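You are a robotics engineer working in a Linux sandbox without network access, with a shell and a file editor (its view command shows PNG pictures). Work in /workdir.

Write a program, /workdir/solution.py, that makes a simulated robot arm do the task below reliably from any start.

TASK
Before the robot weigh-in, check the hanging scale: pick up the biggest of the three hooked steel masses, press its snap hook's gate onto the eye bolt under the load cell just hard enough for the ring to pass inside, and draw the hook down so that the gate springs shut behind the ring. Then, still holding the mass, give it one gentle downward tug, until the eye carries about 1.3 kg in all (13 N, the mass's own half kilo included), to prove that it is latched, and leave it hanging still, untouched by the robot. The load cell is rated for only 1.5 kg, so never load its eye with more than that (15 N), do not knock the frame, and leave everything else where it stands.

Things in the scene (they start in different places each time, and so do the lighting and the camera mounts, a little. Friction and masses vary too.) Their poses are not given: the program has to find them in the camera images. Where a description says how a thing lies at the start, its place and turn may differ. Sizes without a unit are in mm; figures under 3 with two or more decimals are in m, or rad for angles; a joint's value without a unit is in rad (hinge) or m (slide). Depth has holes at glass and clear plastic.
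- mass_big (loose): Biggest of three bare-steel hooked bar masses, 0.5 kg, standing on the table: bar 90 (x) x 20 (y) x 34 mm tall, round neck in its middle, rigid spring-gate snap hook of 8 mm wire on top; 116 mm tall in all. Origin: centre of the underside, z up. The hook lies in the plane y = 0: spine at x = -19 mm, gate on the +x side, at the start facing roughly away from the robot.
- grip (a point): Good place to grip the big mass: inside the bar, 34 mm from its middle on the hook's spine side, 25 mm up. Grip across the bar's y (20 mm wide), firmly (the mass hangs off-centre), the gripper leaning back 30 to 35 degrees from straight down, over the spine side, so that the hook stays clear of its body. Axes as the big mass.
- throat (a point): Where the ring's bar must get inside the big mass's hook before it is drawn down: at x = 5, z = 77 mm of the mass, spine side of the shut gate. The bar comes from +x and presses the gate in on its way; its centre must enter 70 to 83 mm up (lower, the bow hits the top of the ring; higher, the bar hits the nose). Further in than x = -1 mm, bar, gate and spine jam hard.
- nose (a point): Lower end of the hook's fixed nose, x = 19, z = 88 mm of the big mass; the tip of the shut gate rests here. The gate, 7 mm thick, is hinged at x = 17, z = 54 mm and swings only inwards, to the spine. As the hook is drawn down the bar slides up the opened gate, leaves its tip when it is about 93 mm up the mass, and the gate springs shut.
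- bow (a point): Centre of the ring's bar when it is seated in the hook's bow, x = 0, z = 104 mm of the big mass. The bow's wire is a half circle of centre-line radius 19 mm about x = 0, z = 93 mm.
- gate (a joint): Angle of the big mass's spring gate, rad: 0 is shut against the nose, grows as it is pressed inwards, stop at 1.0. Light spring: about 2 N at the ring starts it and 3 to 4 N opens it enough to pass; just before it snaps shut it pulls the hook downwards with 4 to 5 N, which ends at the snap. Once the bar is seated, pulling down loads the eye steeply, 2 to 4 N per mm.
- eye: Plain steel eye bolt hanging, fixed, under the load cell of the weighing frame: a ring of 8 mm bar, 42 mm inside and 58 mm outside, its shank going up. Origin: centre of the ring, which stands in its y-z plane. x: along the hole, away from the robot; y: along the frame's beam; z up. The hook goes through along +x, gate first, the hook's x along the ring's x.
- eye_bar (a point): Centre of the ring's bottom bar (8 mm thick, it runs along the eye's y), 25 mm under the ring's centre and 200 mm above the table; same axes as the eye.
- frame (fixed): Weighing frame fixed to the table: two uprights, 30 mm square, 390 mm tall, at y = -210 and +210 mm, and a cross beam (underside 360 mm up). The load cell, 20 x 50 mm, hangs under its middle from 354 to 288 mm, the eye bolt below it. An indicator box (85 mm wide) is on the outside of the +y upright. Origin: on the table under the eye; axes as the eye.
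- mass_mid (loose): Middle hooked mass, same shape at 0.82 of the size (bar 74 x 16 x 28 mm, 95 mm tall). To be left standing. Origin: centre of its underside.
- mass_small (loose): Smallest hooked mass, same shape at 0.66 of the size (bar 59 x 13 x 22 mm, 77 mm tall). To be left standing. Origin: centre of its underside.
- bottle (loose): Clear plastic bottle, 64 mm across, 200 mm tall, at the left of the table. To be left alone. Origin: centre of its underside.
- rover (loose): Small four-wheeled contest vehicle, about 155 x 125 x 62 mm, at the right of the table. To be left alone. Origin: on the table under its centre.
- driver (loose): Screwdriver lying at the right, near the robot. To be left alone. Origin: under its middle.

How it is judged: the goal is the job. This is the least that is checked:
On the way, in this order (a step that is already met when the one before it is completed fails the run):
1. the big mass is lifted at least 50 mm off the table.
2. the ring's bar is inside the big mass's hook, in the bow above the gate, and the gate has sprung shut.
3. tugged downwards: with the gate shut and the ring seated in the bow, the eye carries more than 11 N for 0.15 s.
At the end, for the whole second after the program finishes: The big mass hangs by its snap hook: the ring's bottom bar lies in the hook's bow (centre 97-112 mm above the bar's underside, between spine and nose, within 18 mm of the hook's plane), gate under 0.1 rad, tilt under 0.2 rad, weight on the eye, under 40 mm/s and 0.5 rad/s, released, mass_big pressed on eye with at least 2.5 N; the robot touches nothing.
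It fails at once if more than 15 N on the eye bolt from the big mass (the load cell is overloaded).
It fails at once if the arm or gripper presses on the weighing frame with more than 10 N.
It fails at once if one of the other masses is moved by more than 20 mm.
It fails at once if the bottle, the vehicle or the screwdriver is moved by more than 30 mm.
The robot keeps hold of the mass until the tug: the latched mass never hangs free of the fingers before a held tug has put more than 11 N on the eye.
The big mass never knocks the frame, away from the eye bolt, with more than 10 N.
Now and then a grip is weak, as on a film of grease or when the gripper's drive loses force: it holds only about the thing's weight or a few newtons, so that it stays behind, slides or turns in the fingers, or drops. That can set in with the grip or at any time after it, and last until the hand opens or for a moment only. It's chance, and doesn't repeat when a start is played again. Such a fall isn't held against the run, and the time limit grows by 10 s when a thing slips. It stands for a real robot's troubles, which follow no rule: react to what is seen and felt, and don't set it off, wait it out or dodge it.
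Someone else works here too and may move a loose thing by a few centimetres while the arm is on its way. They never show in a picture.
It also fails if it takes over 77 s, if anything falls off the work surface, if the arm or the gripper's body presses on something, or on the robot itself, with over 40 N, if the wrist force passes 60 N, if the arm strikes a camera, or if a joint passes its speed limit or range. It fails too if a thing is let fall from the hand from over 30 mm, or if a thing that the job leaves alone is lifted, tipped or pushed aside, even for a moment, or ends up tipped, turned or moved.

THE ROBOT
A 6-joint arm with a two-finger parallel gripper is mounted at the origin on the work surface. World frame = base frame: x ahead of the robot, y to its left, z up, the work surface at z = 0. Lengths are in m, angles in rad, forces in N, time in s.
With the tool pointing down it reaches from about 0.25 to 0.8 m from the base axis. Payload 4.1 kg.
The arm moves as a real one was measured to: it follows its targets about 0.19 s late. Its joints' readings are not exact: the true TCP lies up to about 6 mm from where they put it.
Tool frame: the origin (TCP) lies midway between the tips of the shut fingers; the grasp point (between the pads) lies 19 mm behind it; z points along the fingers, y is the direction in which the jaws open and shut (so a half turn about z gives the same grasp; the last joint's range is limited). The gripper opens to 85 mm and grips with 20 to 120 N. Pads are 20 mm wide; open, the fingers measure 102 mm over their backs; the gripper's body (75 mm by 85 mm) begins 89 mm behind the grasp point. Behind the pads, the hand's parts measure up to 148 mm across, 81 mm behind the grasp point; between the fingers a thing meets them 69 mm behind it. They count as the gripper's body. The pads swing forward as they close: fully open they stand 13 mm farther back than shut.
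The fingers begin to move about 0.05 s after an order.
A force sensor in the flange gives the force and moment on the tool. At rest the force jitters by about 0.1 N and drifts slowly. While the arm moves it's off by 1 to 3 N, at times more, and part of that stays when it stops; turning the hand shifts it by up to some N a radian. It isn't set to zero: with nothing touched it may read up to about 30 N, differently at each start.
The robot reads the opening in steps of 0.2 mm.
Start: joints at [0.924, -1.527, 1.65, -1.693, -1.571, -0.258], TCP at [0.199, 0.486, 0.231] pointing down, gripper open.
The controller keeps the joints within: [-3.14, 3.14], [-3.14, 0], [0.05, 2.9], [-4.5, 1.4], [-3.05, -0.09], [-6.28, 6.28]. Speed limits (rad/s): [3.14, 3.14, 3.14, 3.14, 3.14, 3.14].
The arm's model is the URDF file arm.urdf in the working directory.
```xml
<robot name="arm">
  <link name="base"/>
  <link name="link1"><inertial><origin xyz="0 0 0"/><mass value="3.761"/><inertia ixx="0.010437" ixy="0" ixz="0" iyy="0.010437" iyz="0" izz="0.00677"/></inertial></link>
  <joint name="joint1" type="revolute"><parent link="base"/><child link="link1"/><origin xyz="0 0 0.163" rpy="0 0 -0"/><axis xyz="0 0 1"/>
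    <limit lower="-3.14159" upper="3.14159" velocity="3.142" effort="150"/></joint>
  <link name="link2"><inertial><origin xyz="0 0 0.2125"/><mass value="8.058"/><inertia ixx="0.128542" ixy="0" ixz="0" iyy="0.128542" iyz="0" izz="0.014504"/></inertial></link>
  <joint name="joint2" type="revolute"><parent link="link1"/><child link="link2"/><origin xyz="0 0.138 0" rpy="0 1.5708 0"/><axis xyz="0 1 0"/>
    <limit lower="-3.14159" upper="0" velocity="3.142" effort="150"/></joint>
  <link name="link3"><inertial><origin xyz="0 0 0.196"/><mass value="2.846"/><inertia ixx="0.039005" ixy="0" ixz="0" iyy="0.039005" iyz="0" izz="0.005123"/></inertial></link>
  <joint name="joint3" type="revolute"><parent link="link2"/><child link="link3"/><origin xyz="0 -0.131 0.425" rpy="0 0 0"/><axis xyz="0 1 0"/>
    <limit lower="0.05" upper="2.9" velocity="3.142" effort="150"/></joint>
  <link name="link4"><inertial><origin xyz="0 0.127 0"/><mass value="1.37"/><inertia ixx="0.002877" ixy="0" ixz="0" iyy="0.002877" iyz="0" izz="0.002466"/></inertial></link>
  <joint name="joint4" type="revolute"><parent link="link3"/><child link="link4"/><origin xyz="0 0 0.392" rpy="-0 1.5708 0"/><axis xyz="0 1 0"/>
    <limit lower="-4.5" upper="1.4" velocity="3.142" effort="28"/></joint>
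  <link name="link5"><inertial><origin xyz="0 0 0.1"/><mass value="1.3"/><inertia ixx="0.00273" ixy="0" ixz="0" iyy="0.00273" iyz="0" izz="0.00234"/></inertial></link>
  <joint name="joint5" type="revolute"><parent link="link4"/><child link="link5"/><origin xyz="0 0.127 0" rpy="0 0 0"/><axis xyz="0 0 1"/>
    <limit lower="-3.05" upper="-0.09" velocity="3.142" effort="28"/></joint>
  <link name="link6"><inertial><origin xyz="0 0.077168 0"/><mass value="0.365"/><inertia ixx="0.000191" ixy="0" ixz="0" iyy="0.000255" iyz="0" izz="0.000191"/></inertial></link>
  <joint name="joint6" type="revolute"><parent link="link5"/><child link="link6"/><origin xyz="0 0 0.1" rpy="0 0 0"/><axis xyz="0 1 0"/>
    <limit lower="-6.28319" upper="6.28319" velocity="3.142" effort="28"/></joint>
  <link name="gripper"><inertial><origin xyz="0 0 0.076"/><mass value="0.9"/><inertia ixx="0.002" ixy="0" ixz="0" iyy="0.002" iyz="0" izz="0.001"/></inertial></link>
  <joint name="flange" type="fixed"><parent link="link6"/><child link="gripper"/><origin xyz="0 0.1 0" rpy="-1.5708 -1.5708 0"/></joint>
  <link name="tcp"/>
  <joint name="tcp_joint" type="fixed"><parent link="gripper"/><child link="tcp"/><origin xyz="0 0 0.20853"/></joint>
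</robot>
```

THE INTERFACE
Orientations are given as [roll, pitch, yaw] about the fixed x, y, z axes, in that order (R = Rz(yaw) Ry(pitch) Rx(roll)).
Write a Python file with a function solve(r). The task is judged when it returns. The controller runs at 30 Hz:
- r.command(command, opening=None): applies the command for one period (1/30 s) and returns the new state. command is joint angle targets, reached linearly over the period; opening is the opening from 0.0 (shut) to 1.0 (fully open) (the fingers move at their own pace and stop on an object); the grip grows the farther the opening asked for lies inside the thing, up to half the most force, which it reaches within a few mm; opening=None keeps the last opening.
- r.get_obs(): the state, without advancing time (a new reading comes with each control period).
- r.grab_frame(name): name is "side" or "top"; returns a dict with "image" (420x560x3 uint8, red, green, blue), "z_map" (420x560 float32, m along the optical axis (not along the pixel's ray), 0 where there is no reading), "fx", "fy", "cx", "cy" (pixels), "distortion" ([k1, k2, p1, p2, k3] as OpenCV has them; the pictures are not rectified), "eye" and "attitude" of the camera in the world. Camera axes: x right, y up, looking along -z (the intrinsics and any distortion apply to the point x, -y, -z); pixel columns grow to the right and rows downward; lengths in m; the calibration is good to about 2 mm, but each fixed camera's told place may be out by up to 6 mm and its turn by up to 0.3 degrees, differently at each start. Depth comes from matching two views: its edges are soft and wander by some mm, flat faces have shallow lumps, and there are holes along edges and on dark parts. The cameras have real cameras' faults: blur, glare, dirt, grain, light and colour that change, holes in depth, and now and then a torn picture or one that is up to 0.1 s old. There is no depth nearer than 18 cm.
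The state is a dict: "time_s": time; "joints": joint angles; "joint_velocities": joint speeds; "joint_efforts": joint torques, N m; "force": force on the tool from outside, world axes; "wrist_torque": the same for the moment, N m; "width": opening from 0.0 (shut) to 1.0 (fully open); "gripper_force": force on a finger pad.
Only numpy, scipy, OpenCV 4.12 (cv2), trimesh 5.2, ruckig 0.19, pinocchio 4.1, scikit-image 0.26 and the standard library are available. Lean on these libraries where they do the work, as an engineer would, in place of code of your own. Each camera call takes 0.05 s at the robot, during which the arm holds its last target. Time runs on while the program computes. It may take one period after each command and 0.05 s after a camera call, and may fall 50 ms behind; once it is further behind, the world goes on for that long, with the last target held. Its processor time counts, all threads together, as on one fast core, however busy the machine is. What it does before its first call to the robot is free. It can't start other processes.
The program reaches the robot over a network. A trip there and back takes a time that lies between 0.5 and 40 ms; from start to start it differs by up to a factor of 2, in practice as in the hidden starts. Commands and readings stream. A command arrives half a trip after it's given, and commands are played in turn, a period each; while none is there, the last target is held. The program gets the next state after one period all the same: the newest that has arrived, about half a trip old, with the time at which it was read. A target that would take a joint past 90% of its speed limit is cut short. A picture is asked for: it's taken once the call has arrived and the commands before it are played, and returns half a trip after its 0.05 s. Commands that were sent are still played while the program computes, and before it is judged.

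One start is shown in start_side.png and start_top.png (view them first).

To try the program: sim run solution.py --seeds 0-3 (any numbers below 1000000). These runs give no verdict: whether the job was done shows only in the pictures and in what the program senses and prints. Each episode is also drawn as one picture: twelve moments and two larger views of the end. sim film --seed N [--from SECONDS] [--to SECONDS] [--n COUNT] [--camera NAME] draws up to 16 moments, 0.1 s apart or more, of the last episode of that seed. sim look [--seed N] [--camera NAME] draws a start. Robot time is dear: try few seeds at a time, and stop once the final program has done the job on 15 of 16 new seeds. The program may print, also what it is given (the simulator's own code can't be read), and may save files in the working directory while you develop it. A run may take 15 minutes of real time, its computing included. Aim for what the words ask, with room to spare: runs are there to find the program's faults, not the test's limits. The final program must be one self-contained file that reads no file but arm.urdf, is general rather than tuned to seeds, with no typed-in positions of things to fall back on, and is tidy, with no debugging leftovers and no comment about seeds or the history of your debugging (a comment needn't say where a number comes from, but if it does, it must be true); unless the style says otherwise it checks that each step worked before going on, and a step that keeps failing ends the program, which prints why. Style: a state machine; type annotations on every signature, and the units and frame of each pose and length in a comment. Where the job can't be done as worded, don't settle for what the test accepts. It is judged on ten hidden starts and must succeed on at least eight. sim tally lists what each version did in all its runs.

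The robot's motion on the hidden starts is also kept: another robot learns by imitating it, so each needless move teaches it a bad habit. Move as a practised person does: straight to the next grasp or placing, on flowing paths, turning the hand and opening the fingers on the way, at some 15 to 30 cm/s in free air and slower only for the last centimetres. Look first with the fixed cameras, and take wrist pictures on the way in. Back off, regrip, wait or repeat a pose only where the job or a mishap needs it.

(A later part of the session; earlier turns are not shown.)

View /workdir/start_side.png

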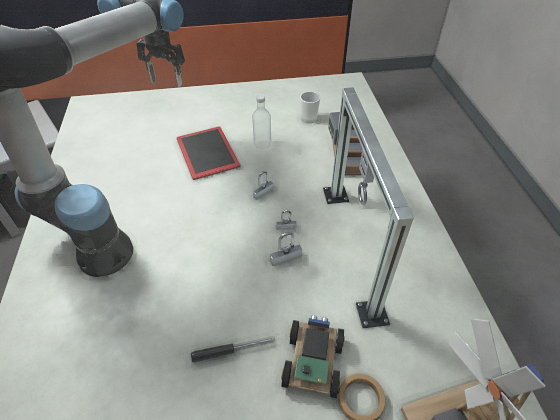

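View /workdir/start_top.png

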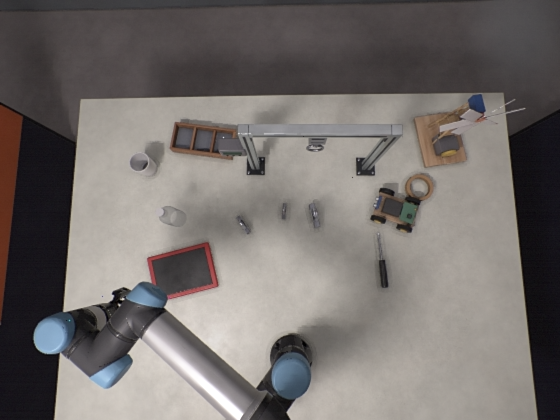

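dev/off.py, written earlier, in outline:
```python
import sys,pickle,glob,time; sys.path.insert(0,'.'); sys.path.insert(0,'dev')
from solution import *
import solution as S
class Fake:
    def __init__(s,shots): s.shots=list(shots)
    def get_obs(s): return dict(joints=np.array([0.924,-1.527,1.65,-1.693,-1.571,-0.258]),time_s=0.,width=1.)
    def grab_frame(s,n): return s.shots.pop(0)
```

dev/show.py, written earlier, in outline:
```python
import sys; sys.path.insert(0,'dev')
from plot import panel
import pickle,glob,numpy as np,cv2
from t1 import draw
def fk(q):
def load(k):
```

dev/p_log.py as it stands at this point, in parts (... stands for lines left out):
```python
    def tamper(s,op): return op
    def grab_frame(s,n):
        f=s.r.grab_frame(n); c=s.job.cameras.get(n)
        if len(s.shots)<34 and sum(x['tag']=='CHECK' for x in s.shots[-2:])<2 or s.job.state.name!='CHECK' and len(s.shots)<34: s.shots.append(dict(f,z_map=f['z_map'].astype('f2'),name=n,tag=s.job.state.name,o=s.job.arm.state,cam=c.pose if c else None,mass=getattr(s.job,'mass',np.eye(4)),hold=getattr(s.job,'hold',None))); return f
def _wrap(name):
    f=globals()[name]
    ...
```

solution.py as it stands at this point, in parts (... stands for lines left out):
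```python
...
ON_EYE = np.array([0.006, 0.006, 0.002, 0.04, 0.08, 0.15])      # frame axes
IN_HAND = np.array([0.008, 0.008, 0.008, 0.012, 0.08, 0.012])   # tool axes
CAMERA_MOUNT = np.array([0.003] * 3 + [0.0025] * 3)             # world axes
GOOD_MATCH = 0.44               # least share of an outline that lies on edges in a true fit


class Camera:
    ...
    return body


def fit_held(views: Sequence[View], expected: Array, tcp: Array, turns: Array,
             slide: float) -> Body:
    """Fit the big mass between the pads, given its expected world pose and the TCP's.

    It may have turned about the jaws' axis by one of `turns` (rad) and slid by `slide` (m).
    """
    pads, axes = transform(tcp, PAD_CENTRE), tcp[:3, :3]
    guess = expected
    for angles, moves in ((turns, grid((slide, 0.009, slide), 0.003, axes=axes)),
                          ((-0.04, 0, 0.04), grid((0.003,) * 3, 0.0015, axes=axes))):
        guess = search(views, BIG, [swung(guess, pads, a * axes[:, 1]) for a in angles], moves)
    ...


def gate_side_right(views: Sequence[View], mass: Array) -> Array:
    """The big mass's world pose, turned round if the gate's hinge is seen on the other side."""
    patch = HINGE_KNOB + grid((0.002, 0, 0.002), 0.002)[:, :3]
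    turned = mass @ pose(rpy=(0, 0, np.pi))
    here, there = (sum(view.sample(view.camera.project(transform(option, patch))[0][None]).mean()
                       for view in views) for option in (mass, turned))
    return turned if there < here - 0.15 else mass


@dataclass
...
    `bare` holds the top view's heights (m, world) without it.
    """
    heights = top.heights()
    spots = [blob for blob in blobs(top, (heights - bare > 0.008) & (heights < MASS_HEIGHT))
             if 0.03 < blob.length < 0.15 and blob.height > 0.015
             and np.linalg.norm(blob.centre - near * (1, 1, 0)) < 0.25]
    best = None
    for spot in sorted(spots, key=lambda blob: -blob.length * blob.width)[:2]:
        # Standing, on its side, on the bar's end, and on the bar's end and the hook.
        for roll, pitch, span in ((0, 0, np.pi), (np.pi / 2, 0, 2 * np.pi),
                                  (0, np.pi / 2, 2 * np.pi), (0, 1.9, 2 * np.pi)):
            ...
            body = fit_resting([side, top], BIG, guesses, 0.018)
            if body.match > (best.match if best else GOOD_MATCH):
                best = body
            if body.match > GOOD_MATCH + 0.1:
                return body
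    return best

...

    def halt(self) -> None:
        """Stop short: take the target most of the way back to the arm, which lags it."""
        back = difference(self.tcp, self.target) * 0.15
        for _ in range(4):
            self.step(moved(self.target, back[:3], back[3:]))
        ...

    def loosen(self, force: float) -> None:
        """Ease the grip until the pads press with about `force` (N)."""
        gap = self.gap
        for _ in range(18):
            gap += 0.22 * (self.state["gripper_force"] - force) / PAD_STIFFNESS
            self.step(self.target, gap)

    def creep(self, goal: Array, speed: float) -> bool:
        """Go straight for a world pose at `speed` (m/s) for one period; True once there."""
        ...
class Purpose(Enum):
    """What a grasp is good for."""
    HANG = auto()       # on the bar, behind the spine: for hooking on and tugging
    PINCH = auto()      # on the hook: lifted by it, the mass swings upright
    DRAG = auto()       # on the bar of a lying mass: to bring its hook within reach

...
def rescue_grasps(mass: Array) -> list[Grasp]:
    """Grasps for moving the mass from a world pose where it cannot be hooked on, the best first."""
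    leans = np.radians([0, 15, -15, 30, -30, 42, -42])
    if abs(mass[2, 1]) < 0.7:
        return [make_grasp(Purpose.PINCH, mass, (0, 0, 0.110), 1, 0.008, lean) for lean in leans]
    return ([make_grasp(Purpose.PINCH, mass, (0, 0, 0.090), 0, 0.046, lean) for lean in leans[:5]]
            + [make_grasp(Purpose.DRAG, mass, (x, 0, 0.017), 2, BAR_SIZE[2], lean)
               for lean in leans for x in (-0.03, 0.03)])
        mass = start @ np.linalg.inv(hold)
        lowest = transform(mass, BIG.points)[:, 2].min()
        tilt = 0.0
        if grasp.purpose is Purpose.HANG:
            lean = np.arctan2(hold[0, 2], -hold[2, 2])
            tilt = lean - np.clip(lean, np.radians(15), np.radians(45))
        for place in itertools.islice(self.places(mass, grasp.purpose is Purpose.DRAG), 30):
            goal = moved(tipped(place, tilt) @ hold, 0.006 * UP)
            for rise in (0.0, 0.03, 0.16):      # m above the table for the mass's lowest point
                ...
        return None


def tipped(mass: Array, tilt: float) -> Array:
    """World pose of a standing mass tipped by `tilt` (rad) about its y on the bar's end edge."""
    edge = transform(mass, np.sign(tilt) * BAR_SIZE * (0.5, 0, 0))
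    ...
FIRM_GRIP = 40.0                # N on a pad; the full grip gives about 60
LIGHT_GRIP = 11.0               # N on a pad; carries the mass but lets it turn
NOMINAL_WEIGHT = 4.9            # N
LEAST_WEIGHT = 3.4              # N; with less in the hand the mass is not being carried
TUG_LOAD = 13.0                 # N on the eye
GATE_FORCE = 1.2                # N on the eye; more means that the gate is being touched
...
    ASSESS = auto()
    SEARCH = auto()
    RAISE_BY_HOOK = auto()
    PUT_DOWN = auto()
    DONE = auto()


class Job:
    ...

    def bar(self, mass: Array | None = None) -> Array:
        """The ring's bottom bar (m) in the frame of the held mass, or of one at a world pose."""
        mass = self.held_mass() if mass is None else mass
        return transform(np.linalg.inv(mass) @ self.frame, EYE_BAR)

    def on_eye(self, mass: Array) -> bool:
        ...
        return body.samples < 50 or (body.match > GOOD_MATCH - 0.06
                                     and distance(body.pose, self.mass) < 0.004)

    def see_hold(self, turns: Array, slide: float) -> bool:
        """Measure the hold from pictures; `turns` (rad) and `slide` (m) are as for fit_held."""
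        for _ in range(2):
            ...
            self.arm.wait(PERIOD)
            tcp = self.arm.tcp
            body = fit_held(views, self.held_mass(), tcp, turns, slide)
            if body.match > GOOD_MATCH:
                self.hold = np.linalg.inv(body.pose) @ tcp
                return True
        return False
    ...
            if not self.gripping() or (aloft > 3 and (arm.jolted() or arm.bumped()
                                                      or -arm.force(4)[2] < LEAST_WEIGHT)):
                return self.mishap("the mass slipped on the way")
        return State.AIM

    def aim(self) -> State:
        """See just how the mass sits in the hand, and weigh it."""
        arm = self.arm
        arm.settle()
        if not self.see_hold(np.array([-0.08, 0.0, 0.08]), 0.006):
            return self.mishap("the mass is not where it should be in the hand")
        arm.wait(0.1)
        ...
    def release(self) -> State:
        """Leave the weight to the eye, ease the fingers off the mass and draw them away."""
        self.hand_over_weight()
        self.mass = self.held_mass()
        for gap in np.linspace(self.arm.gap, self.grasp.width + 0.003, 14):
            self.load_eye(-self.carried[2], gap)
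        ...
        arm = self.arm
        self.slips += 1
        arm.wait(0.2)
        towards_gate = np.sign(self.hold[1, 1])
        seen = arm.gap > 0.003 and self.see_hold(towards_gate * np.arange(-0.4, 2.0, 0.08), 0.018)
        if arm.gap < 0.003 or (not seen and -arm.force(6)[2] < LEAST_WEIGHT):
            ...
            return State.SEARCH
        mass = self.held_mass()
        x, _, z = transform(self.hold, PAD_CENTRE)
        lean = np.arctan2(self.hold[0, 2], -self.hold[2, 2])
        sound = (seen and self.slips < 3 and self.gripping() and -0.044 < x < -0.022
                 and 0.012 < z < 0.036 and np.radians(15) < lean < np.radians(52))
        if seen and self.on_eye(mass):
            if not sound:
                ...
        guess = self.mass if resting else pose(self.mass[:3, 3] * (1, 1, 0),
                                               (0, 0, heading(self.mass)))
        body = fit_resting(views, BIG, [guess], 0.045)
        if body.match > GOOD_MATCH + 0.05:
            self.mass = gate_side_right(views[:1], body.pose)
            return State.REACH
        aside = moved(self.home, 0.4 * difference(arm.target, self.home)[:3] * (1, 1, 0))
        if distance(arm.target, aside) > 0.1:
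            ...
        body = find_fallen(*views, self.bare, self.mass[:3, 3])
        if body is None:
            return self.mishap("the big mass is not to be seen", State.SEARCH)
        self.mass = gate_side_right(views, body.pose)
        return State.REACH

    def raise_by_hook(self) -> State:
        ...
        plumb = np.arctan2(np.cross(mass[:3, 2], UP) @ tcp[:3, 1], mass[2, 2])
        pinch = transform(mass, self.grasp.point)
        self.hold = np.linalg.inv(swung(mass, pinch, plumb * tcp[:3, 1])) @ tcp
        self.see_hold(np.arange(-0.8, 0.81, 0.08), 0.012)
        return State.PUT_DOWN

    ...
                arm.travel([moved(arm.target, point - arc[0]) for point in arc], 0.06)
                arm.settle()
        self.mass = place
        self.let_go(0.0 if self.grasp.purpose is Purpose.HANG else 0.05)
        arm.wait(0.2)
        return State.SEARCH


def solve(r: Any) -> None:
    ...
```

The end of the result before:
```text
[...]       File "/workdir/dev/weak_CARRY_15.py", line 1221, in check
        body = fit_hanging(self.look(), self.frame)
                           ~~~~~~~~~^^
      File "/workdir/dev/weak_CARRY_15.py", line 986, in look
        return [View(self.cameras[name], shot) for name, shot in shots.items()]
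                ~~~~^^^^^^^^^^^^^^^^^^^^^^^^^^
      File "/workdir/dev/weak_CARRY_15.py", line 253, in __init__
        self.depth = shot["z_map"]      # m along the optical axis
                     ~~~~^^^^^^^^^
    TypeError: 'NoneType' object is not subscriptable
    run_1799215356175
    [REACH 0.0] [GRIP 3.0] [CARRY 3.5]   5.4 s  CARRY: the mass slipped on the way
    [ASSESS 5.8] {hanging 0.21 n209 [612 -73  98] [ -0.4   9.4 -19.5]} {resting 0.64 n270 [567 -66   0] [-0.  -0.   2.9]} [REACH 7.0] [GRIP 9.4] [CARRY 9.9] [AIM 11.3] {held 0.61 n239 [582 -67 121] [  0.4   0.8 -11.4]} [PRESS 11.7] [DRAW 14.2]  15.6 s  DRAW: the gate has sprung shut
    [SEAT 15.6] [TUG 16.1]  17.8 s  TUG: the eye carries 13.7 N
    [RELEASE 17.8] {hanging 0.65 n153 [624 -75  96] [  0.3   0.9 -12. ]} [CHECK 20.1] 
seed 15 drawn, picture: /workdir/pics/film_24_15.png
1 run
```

```bash
cd /workdir; sed -i "s/hold=getattr(s.job,'hold',None))); return f/hold=getattr(s.job,'hold',None)))\n        return f/" dev/p_log.py; python3 dev/show.py 259617 3.5 12; cp dev/v0.png dev/a0.png; cp dev/v1.png dev/a1.png; python3 dev/show.py 329750 9.5 18; cp dev/v0.png dev/b0.png;  python3 -c "
import cv2,numpy as np
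cv2.imwrite('dev/a0.png',np.vstack([cv2.imread('dev/a0.png'),cv2.imread('dev/b0.png')]))"
```

View /workdir/dev/a0.png

View /workdir/dev/a1.png

View /workdir/pics/film_22_13.png

```text
q range [-0.2017 -1.7775  2.4    -3.8699 -1.6598  0.0498] [-0.0475 -1.2565  2.7728 -2.7736 -1.6019  0.1442]
q range [-0.3391 -1.4621  2.0012 -2.8373 -1.2953 -0.4837] [-0.2969 -1.2825  2.0506 -2.677  -1.2748 -0.4465]
```

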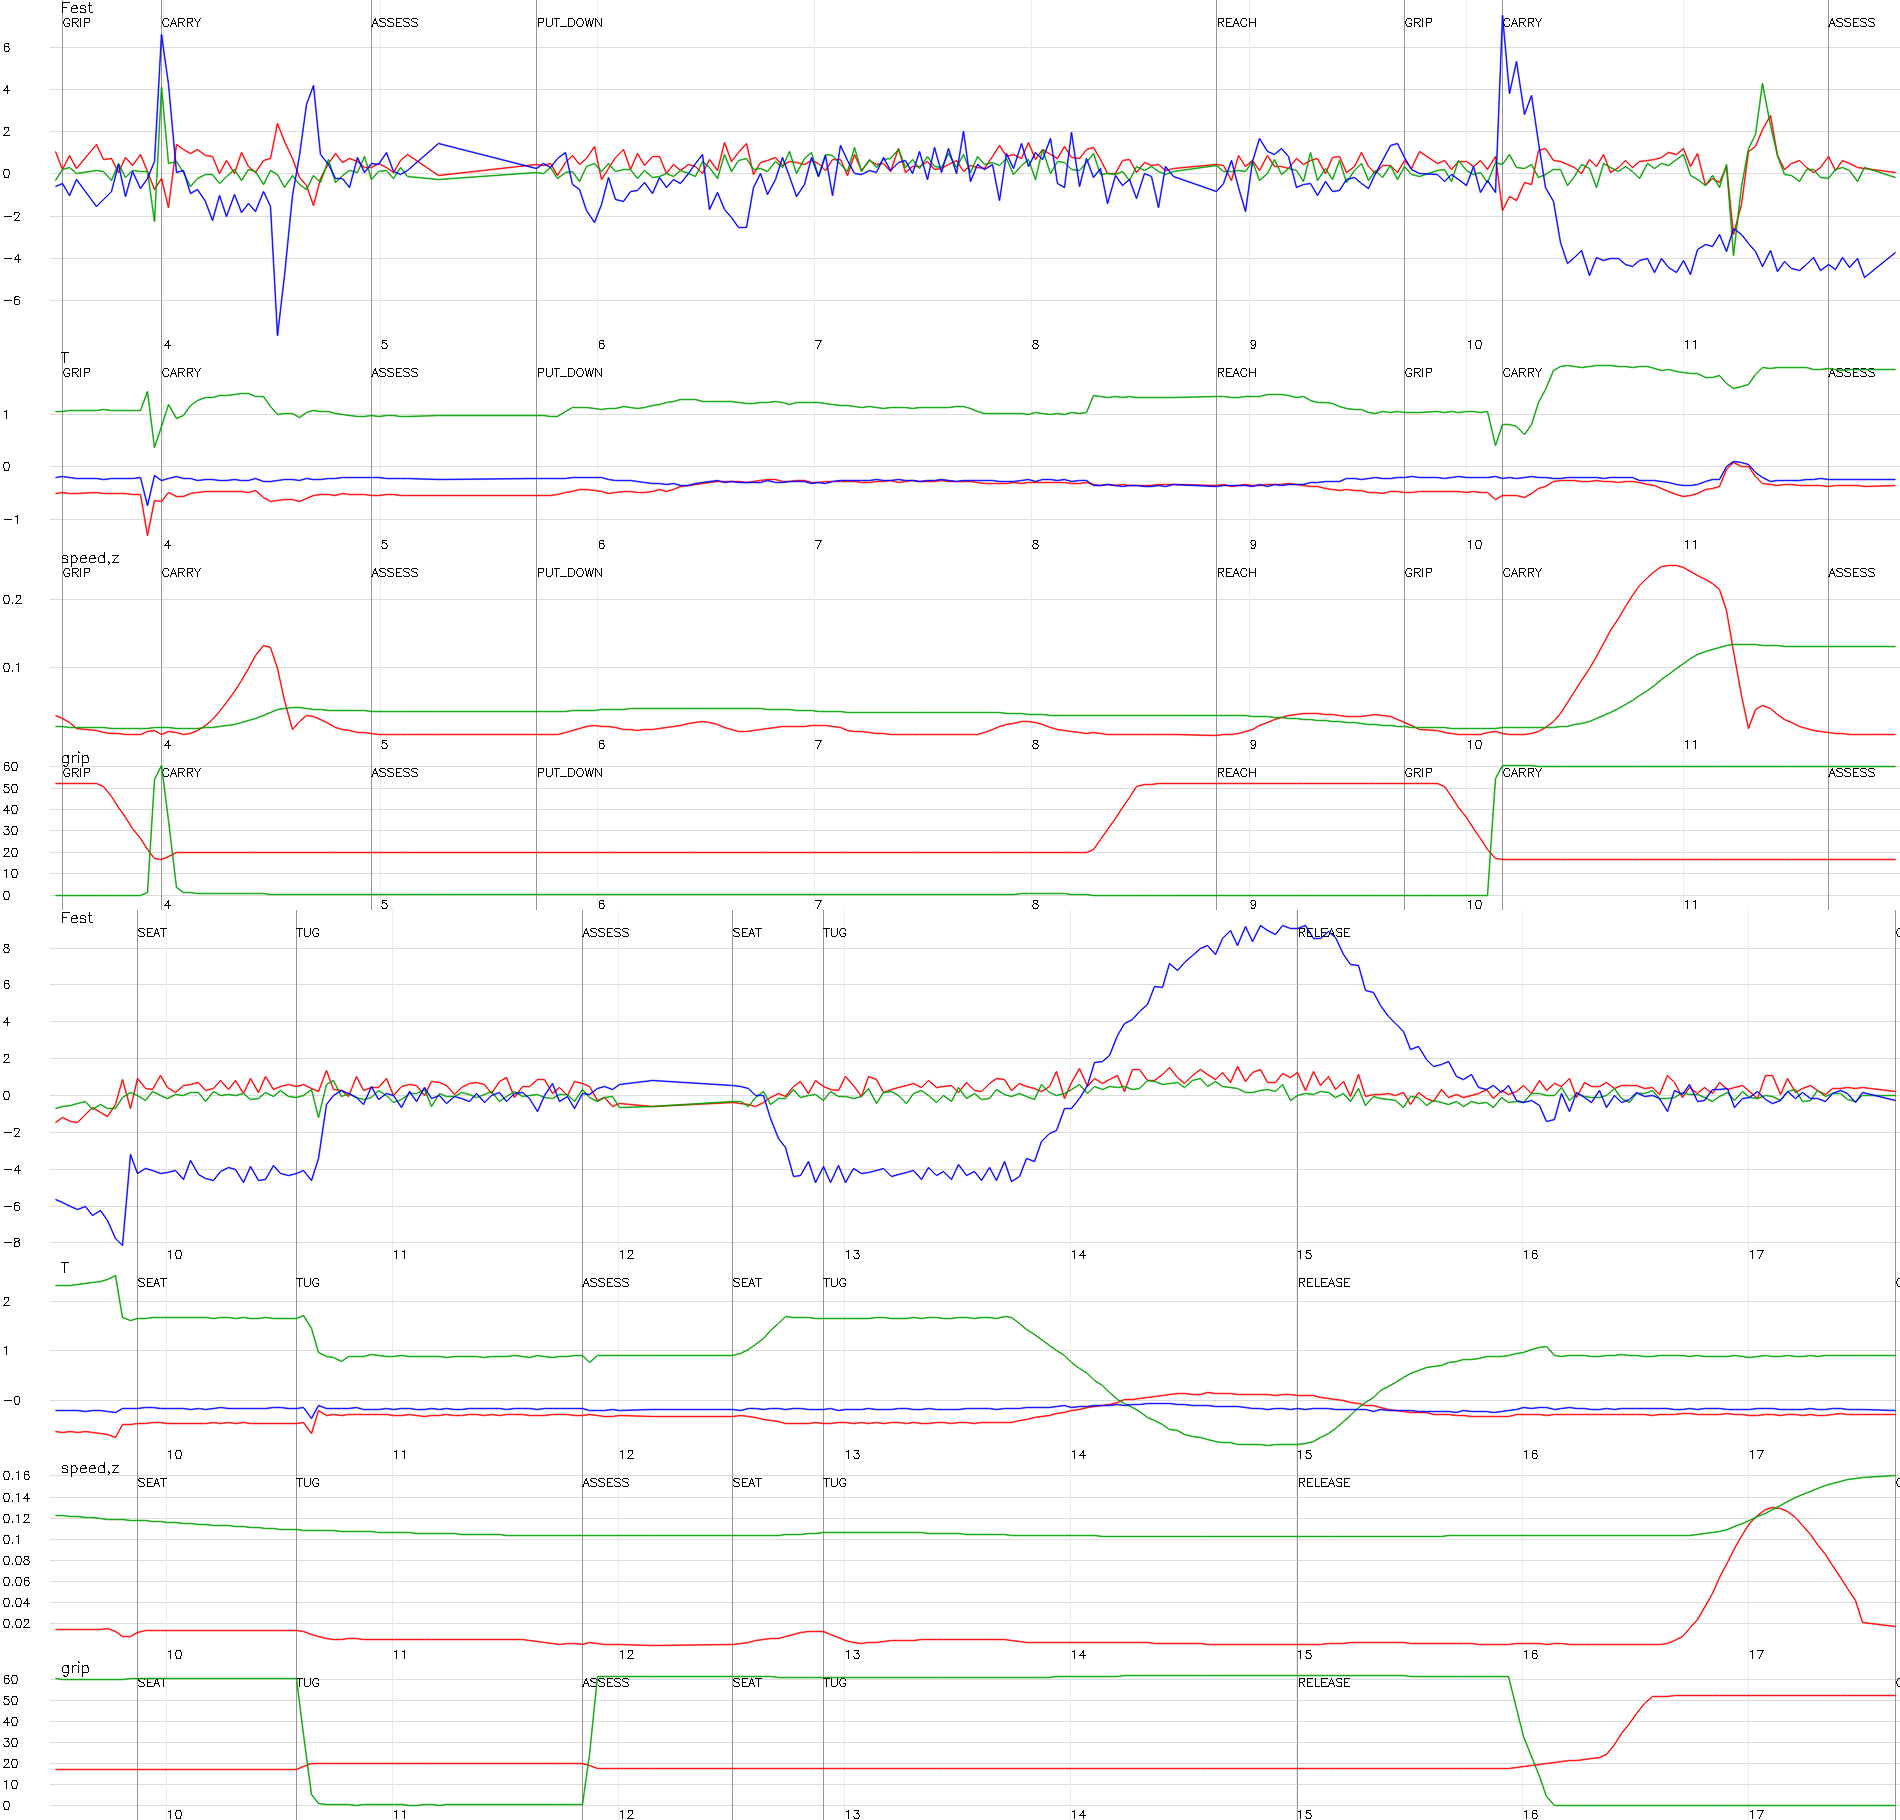

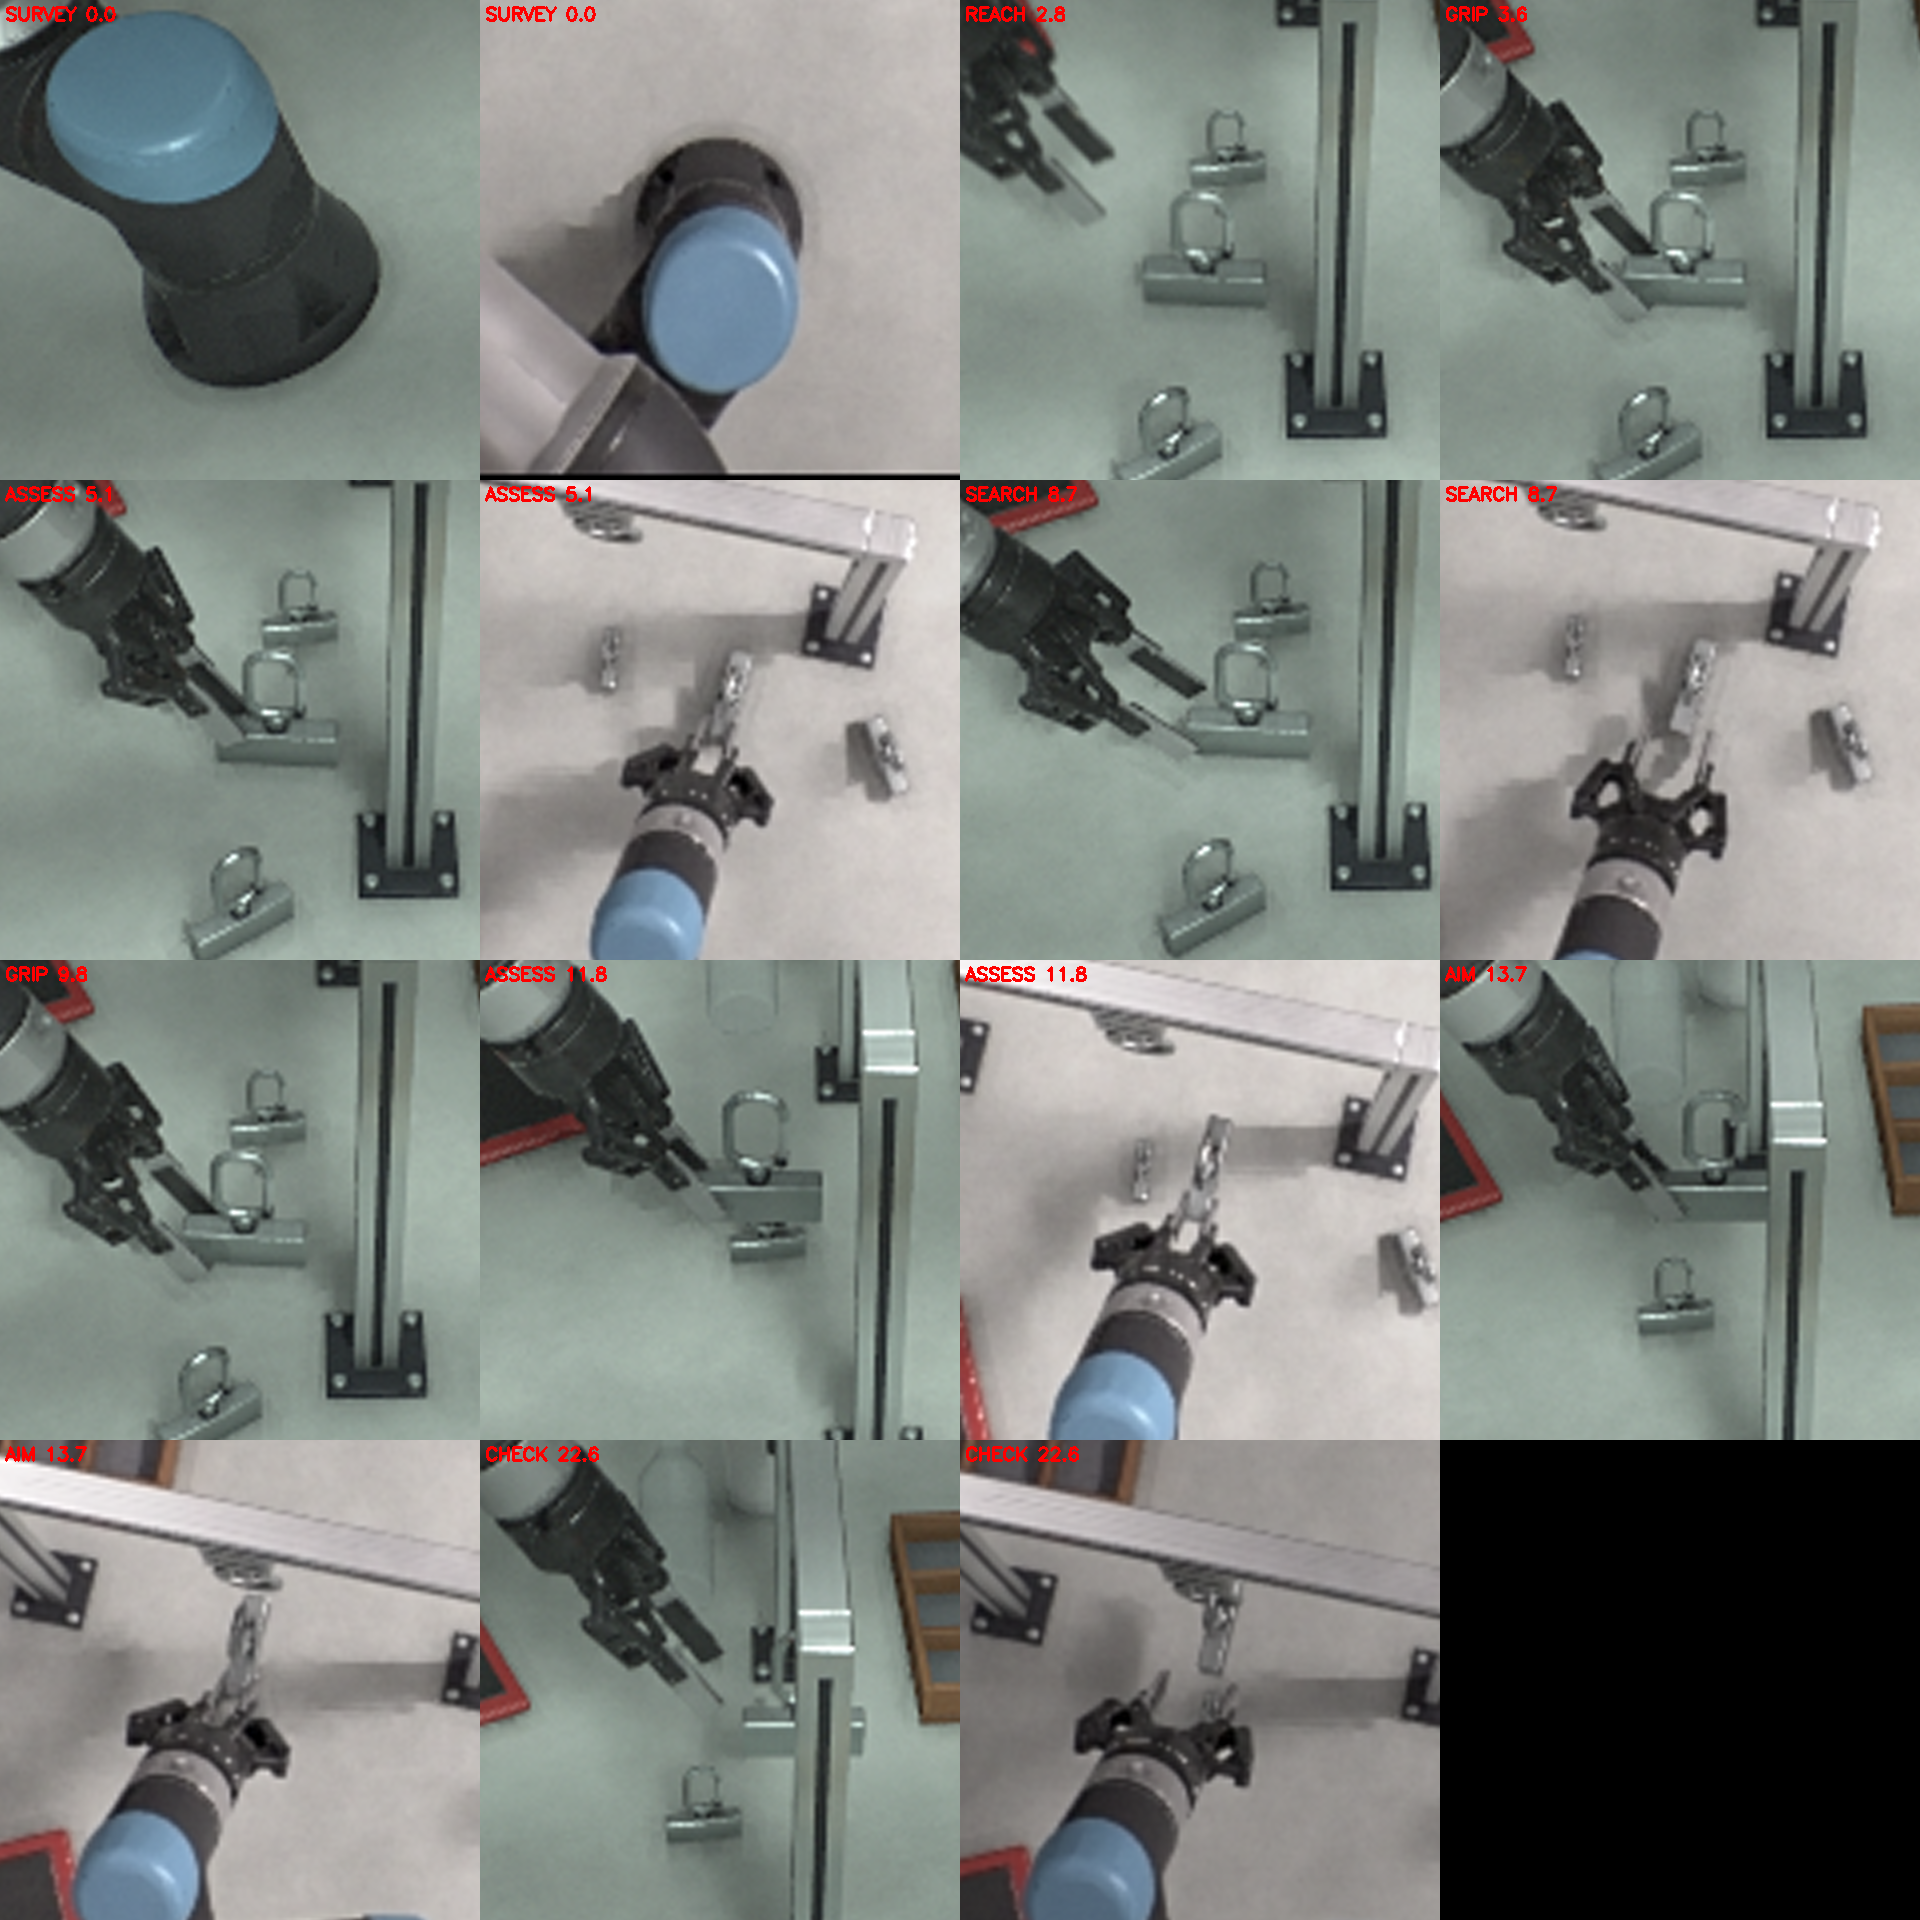

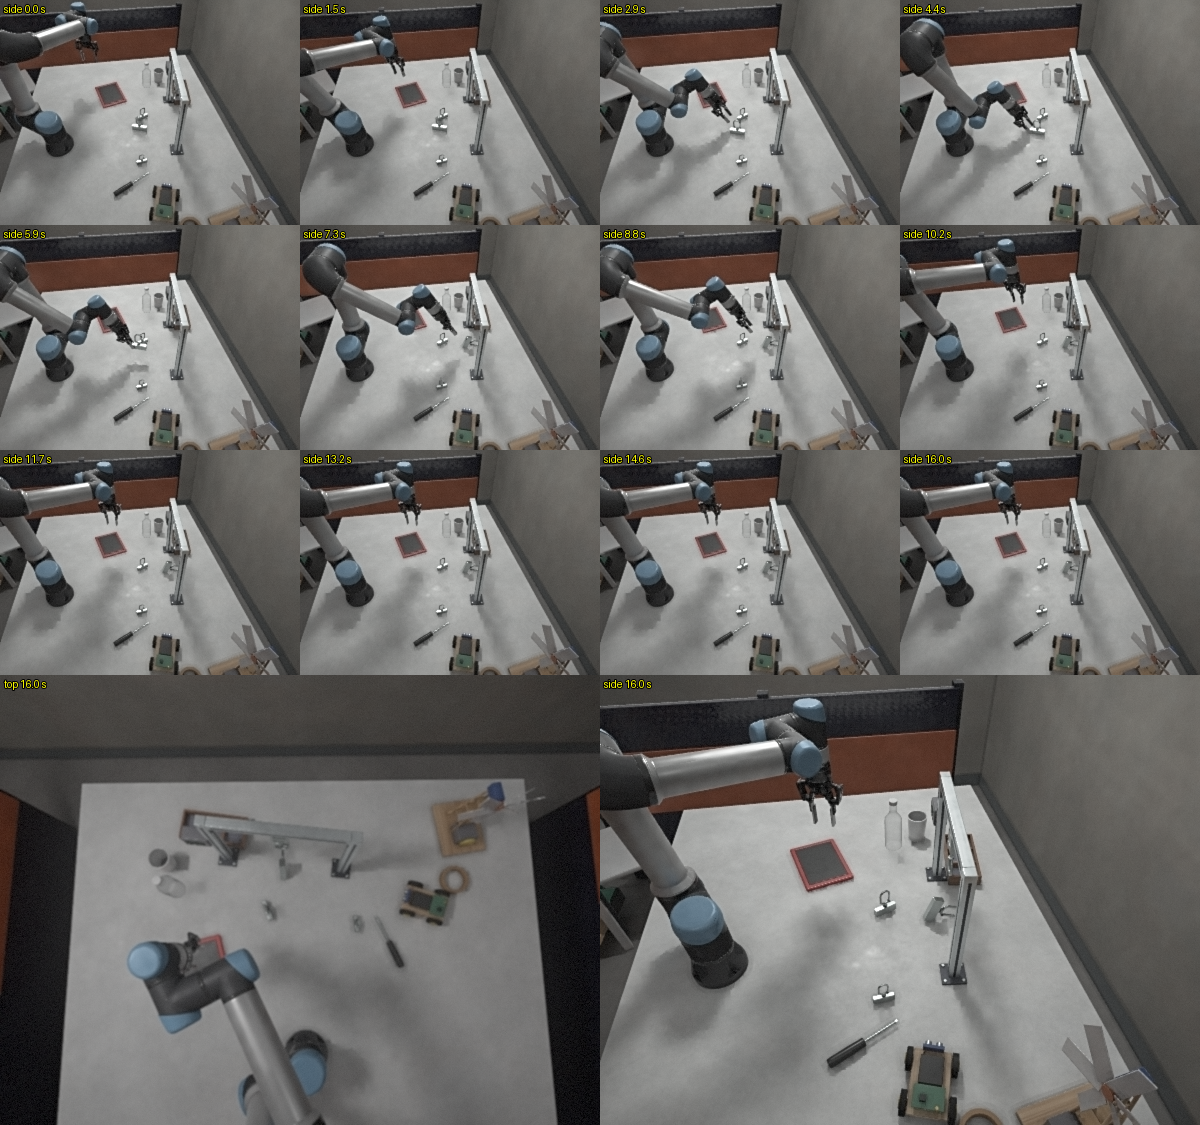

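```bash
cd /workdir; python3 - <<'E'
exec(open('/workdir/dev/ed.py').read())
rep("""turns: Array,
             slide: float) -> Body:""","""turns: Array,
             slide: Sequence[float]) -> Body:""")
rep("""by one of `turns` (rad) and slid by `slide` (m).
""","""by one of `turns` (rad), and may be out of place
    by `slide` (m, tool axes).
""")
rep("grid((slide, 0.009, slide), 0.003, axes=axes)","grid(slide, 0.003, axes=axes)")
rep("def see_hold(self, turns: Array, slide: float)","def see_hold(self, turns: Array, slide: Sequence[float])")
rep("            if body.match > GOOD_MATCH:\n                self.hold","            if body.match > (GOOD_MATCH if len(turns) < 5 else SURE_MATCH):\n                self.hold")
rep("GOOD_MATCH = 0.44               # least share of an outline that lies on edges in a true fit\n","""# Least share of an outline that lies on edges in a fit that is believed.
GOOD_MATCH = 0.44               # close to where the thing was expected
SURE_MATCH = 0.49               # after a wide search
""")
rep("body.match > GOOD_MATCH + 0.05:","body.match > SURE_MATCH:")
rep("            if body.match > GOOD_MATCH + 0.1:\n","            if body.match > SURE_MATCH + 0.05:\n")
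rep("np.array([-0.08, 0.0, 0.08]), 0.006)","np.array([-0.08, 0.0, 0.08]), (0.006, 0.009, 0.006))")
rep("np.arange(-0.8, 0.81, 0.08), 0.012)","np.arange(-0.8, 0.81, 0.08), (0.012, 0.006, 0.012))")
between("    spots = [blob for blob in blobs(top, (heights - bare","        # Standing, on its side",'''    spots = [blob for blob in blobs(top, (heights - bare > 0.008) & (heights < MASS_HEIGHT))
             if 0.03 < blob.length < 0.15 and blob.height > 0.015]
    best = None
    for spot in sorted(spots, key=lambda blob: np.linalg.norm(blob.centre - near))[:3]:
''')
rep("""    PINCH = auto() ""","""    TIP = auto()        # on the upper end of a bar that stands on end: to tip it upright
    PINCH = auto() """)
rep("""    if abs(mass[2, 1]) < 0.7:
        return [make_grasp(Purpose.PINCH, mass, (0, 0, 0.110), 1, 0.008, lean) for lean in leans]
""","""    if upright(mass):
        return [make_grasp(Purpose.PINCH, mass, (0, 0, 0.108), 1, 0.008, lean) for lean in leans]
    if abs(mass[2, 0]) > 0.7:
        return [make_grasp(Purpose.TIP, mass, (-0.034, 0, 0.020), 1, BAR_SIZE[1], lean)
                for lean in leans]
""")
rep("""        if grasp.purpose is Purpose.HANG:
            lean""","""        if grasp.purpose in (Purpose.HANG, Purpose.TIP):
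            lean""")
rep("""            lean = np.arctan2(hold[0, 2], -hold[2, 2])
            tilt = lean - np.clip(lean, np.radians(15), np.radians(45))
""","""            tilt = lean_of(hold) - np.clip(lean_of(hold), np.radians(20), np.radians(40))
""")
between("def tipped(","# ----------------------------------------------------------------------------------- job" if False else "\n\n# ---",'''def lean_of(hold: Array) -> float:
    """How far (rad) the hand leans back over the spine, given the TCP's pose in the mass frame."""
    return float(np.arctan2(hold[0, 2], -hold[2, 2]))


def tipped(mass: Array, tilt: float) -> Array:
    """World pose of a standing mass after it is rolled by `tilt` (rad) over the bar's end."""
    first = np.clip(tilt, -np.pi / 2, np.pi / 2)
    for height, angle in ((0, first), (1, tilt - first)):
        edge = transform(mass, BAR_SIZE * (np.sign(tilt) / 2, 0, height))
        mass = swung(mass, edge, angle * mass[:3, 1])
    return mass
''')
rep("""        lean = np.arctan2(self.hold[0, 2], -self.hold[2, 2])
""","")
rep("np.radians(15) < lean < np.radians(52))","15 < np.degrees(lean_of(self.hold)) < 52)")
rep("LEAST_WEIGHT = 3.4              # N; with less in the hand the mass is not being carried","LEAST_WEIGHT = 3.3              # N; with less in the hand the mass is not being carried")
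between("        aloft = 0\n","        return State.AIM",'''        aloft = 0       # periods
        for _ in arm.follow(curve(start, via, goal, (0.3, 0.95))):
            height = self.held_mass()[2, 3]
            aloft += height > 0.004
            least = LEAST_WEIGHT if height < 0.05 else LEAST_WEIGHT / 2     # lighter as it slows
            if not self.gripping() or (aloft > 3 and (arm.jolted() or arm.bumped()
                                                      or -arm.force(4)[2] < least)):
                return self.mishap("the mass slipped on the way")
''')
between("        towards_gate = ","        mass = self.held_mass()\n        x, _, z",'''        between_pads, carried = arm.gap > 0.003, -arm.force(6)[2] > LEAST_WEIGHT
        if between_pads and not carried and distance(self.held_mass(), self.mass) < 0.06:
            return State.PUT_BACK
        turns = np.sign(self.hold[1, 1]) * np.arange(-0.4, 2.0, 0.08)   # mostly gate end down
        seen = between_pads and self.see_hold(turns, (0.024, 0.003, 0.024))
        if not seen and not carried:
            self.mass = self.held_mass()
            self.let_go(0.04)
            return State.SEARCH
''')
rep("""        return State.PUT_DOWN if upright(self.mass) or self.grasp.purpose is Purpose.DRAG \\
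            else State.RAISE_BY_HOOK
""","""        toppled = self.grasp.purpose is Purpose.PINCH and not upright(self.mass)
        return State.RAISE_BY_HOOK if toppled else State.PUT_DOWN
""")
rep("    PUT_DOWN = auto()\n","    PUT_DOWN = auto()\n    PUT_BACK = auto()\n")
rep("""        if between_pads and not carried and distance(self.held_mass(), self.mass) < 0.06:""","""        barely_lifted = self.mass[2, 3] < 0.002 and distance(self.held_mass(), self.mass) < 0.06
        if between_pads and barely_lifted and not carried:""")
rep("""        self.mass = gate_side_right(views, body.pose)
        return State.REACH
""","""        self.mass = gate_side_right(views, body.pose) if body.pose[2, 0] > -0.7 else body.pose
        return State.REACH
""")
rep("            self.mass = gate_side_right(views[:1], body.pose)\n","            self.mass = gate_side_right(views[:1], body.pose)\n")
rep("        self.mass = gate_side_right(views, body.pose) if body.pose[2, 0] > -0.7 else body.pose\n","        self.mass = gate_side_right(views, body.pose)\n")
rep('''    """The big mass's world pose, turned round if the gate's hinge is seen on the other side."""
''','''    """The big mass's world pose, turned round if the gate's hinge is seen on the other side.

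    On end, either end will do for the spine's until it has been stood up.
    """
    if abs(mass[2, 0]) > 0.7:
        return mass
''')
rep("""        self.let_go(0.0 if self.grasp.purpose is Purpose.HANG else 0.05)
        arm.wait(0.2)
        return State.SEARCH
""","""        self.let_go(0.0 if self.grasp.purpose in (Purpose.HANG, Purpose.TIP) else 0.05)
        arm.wait(0.2)
        return State.SEARCH

    def put_back(self) -> State:
        \"\"\"The mass has not left the table: lower the hand to where it gripped, and open it.\"\"\"
        self.arm.loosen(LIGHT_GRIP)
        self.arm.travel(curve(self.arm.target, [], self.mass @ self.hold), 0.06)
        self.arm.settle()
        self.let_go(0.0)
        return State.SEARCH
""")
rep("""        gap = self.gap
        for _ in range(18):
""","""        gap = self.gap
        for _ in range(18):
            if self.state["gripper_force"] < force + 1:
                return
""")
rep("self.target) * 0.15","self.target) * 0.11")
E
cat > dev/p_weak.py <<'E'

_W={}
_cmd0=_Rec.command
def _command(s,q,op=None):
    j=s.job; t=j.arm.state['time_s']; st,delay,dur,force=CFG
    if op is not None: _W['op']=op
    if j.state.name==st: _W.setdefault('t0',t+delay)
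    weak='t0' in _W and _W['t0']<=t<_W['t0']+dur and not _W.get('over')
    if weak and _W['op']*85>22: _W['over']=True; weak=False
    send=_W.get('op')
    if weak and j.arm.gap>0.01:
        _W.setdefault('g',19.95-force/17.7)
        if t>_W['t0']+.15: _W['g']+=0.2*(_W['f']-force)/17.7
        if _W['g']<19.3: _W['over']=True
        else: send=max(send,_W['g']/85)
    o=_cmd0(s,q,send); _W['f']=o['gripper_force']
    if 't0' in _W and _W['t0']<=t<_W['t0']+dur+.15 and not _W.get('over') and o['width']*85>16 and _W['op']==0: o=dict(o,gripper_force=60.,width=16.7/85)
    return o
_Rec.command=_command
E
cat > dev/off2.py <<'E'
from off import *
from show import load
D=load('294691'); j=Job(Fake(D['shots'][:2])); j.survey()
j.arm.joints=D['log'][-1]['cmd']; j.arm.target=j.arm.forward(j.arm.joints); q0=j.arm.joints
P=j.planner
def sim(M,depth=0):
    """kinematic rehearsal of the rescue chain"""
    if depth>3: return 'LOOP'
    p=P.approach(M,hanging_grasps(M)) if upright(M) and M[:2,0]@M[:2,3]>0 else None
    if p: return 'HANG'
    p=P.approach(M,rescue_grasps(M))
    if not p: return 'NOGRASP'
    g,path=p
    def go(path):
        for T in path:
            q=j.arm.inverse(T,j.arm.joints)
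            if q is None or abs(q-j.arm.joints).max()>.5: return False
            j.arm.joints=q; j.arm.target=T
        return True
    if not go(path): return 'IK'
    hold=g.hold
    if g.purpose is Purpose.PINCH and not upright(M):
        go(curve(j.arm.target,[],moved(j.arm.target,LIFT*UP))); tcp=j.arm.target; m=tcp@np.linalg.inv(hold)
        pl=np.arctan2(np.cross(m[:3,2],UP)@tcp[:3,1],m[2,2]); hold=np.linalg.inv(swung(m,transform(m,g.point),.88*pl*tcp[:3,1]))@tcp
    r=P.put_down(g,hold)
    if not r: return g.purpose.name+' NOSPOT'
    place,tilt,path=r
    if not go(path): return g.purpose.name+' IK2'
    if abs(tilt)>.02:
        pads=transform(hold,PAD_CENTRE); arc=[transform(tipped(place,a),pads) for a in np.linspace(tilt,0,30)]
        if not go([moved(j.arm.target,p-arc[0]) for p in arc]): return g.purpose.name+' IK3'
    if g.purpose not in(Purpose.HANG,Purpose.TIP): go(curve(j.arm.target,[],j.arm.target@pose((0,0,-.05))))
    return g.purpose.name+' '+sim(place,depth+1)
rng=np.random.default_rng(0)
for name,rp in dict(up=(0,0),side=(np.pi/2,0),end=(0,np.pi/2),hook=(0,1.9)).items():
  for x,y in((-.03,0),(-.08,-.06)):
    out=[]
    for yaw in np.arange(0,6.2,np.pi/4):
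        T=pose(rpy=(*rp,yaw+heading(j.frame))); sh=transform(j.frame,np.array([x,y,0]))-transform(T,MASS_CENTRE); sh[2]=-transform(T,BIG.points)[:,2].min()
        j.arm.joints=q0; j.arm.target=j.arm.forward(q0); t=time.process_time()
        out.append(sim(moved(T,sh))+' %.1f'%(time.process_time()-t))
    print(name,x,out)
E
OMP_NUM_THREADS=1 python3 dev/off2.py
```

```text
up -0.03 ['HANG 0.0', 'HANG 0.0', 'NOGRASP 0.0', 'PINCH HANG 0.1', 'PINCH HANG 0.1', 'PINCH HANG 0.1', 'NOGRASP 0.0', 'HANG 0.0']
up -0.08 ['HANG 0.0', 'HANG 0.0', 'HANG 0.0', 'PINCH HANG 0.0', 'PINCH HANG 0.0', 'PINCH HANG 0.0', 'PINCH HANG 0.0', 'HANG 0.0']
side -0.03 ['DRAG PINCH HANG 0.1', 'DRAG PINCH HANG 0.1', 'NOGRASP 0.0', 'DRAG PINCH HANG 0.1', 'DRAG PINCH HANG 0.1', 'PINCH PINCH HANG 0.1', 'PINCH HANG 0.0', 'PINCH HANG 0.0']
side -0.08 ['PINCH HANG 0.0', 'PINCH HANG 0.0', 'PINCH HANG 0.0', 'PINCH HANG 0.0', 'PINCH PINCH HANG 0.1', 'PINCH PINCH HANG 0.1', 'PINCH HANG 0.0', 'PINCH HANG 0.0']
end -0.03 ['TIP HANG 0.0', 'TIP HANG 0.0', 'NOGRASP 0.0', 'TIP HANG 0.0', 'TIP HANG 0.0', 'TIP HANG 0.0', 'NOGRASP 0.0', 'TIP HANG 0.0']
end -0.08 ['TIP HANG 0.0', 'TIP HANG 0.0', 'TIP HANG 0.0', 'TIP HANG 0.0', 'TIP HANG 0.0', 'TIP HANG 0.0', 'TIP HANG 0.0', 'TIP HANG 0.0']
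hook -0.03 ['TIP HANG 0.0', 'TIP HANG 0.0', 'NOGRASP 0.0', 'TIP HANG 0.0', 'TIP HANG 0.0', 'TIP HANG 0.0', 'NOGRASP 0.0', 'TIP HANG 0.0']
hook -0.08 ['TIP HANG 0.0', 'TIP HANG 0.0', 'TIP HANG 0.0', 'TIP HANG 0.0', 'TIP HANG 0.0', 'TIP HANG 0.0', 'TIP HANG 0.0', 'TIP HANG 0.0']
```

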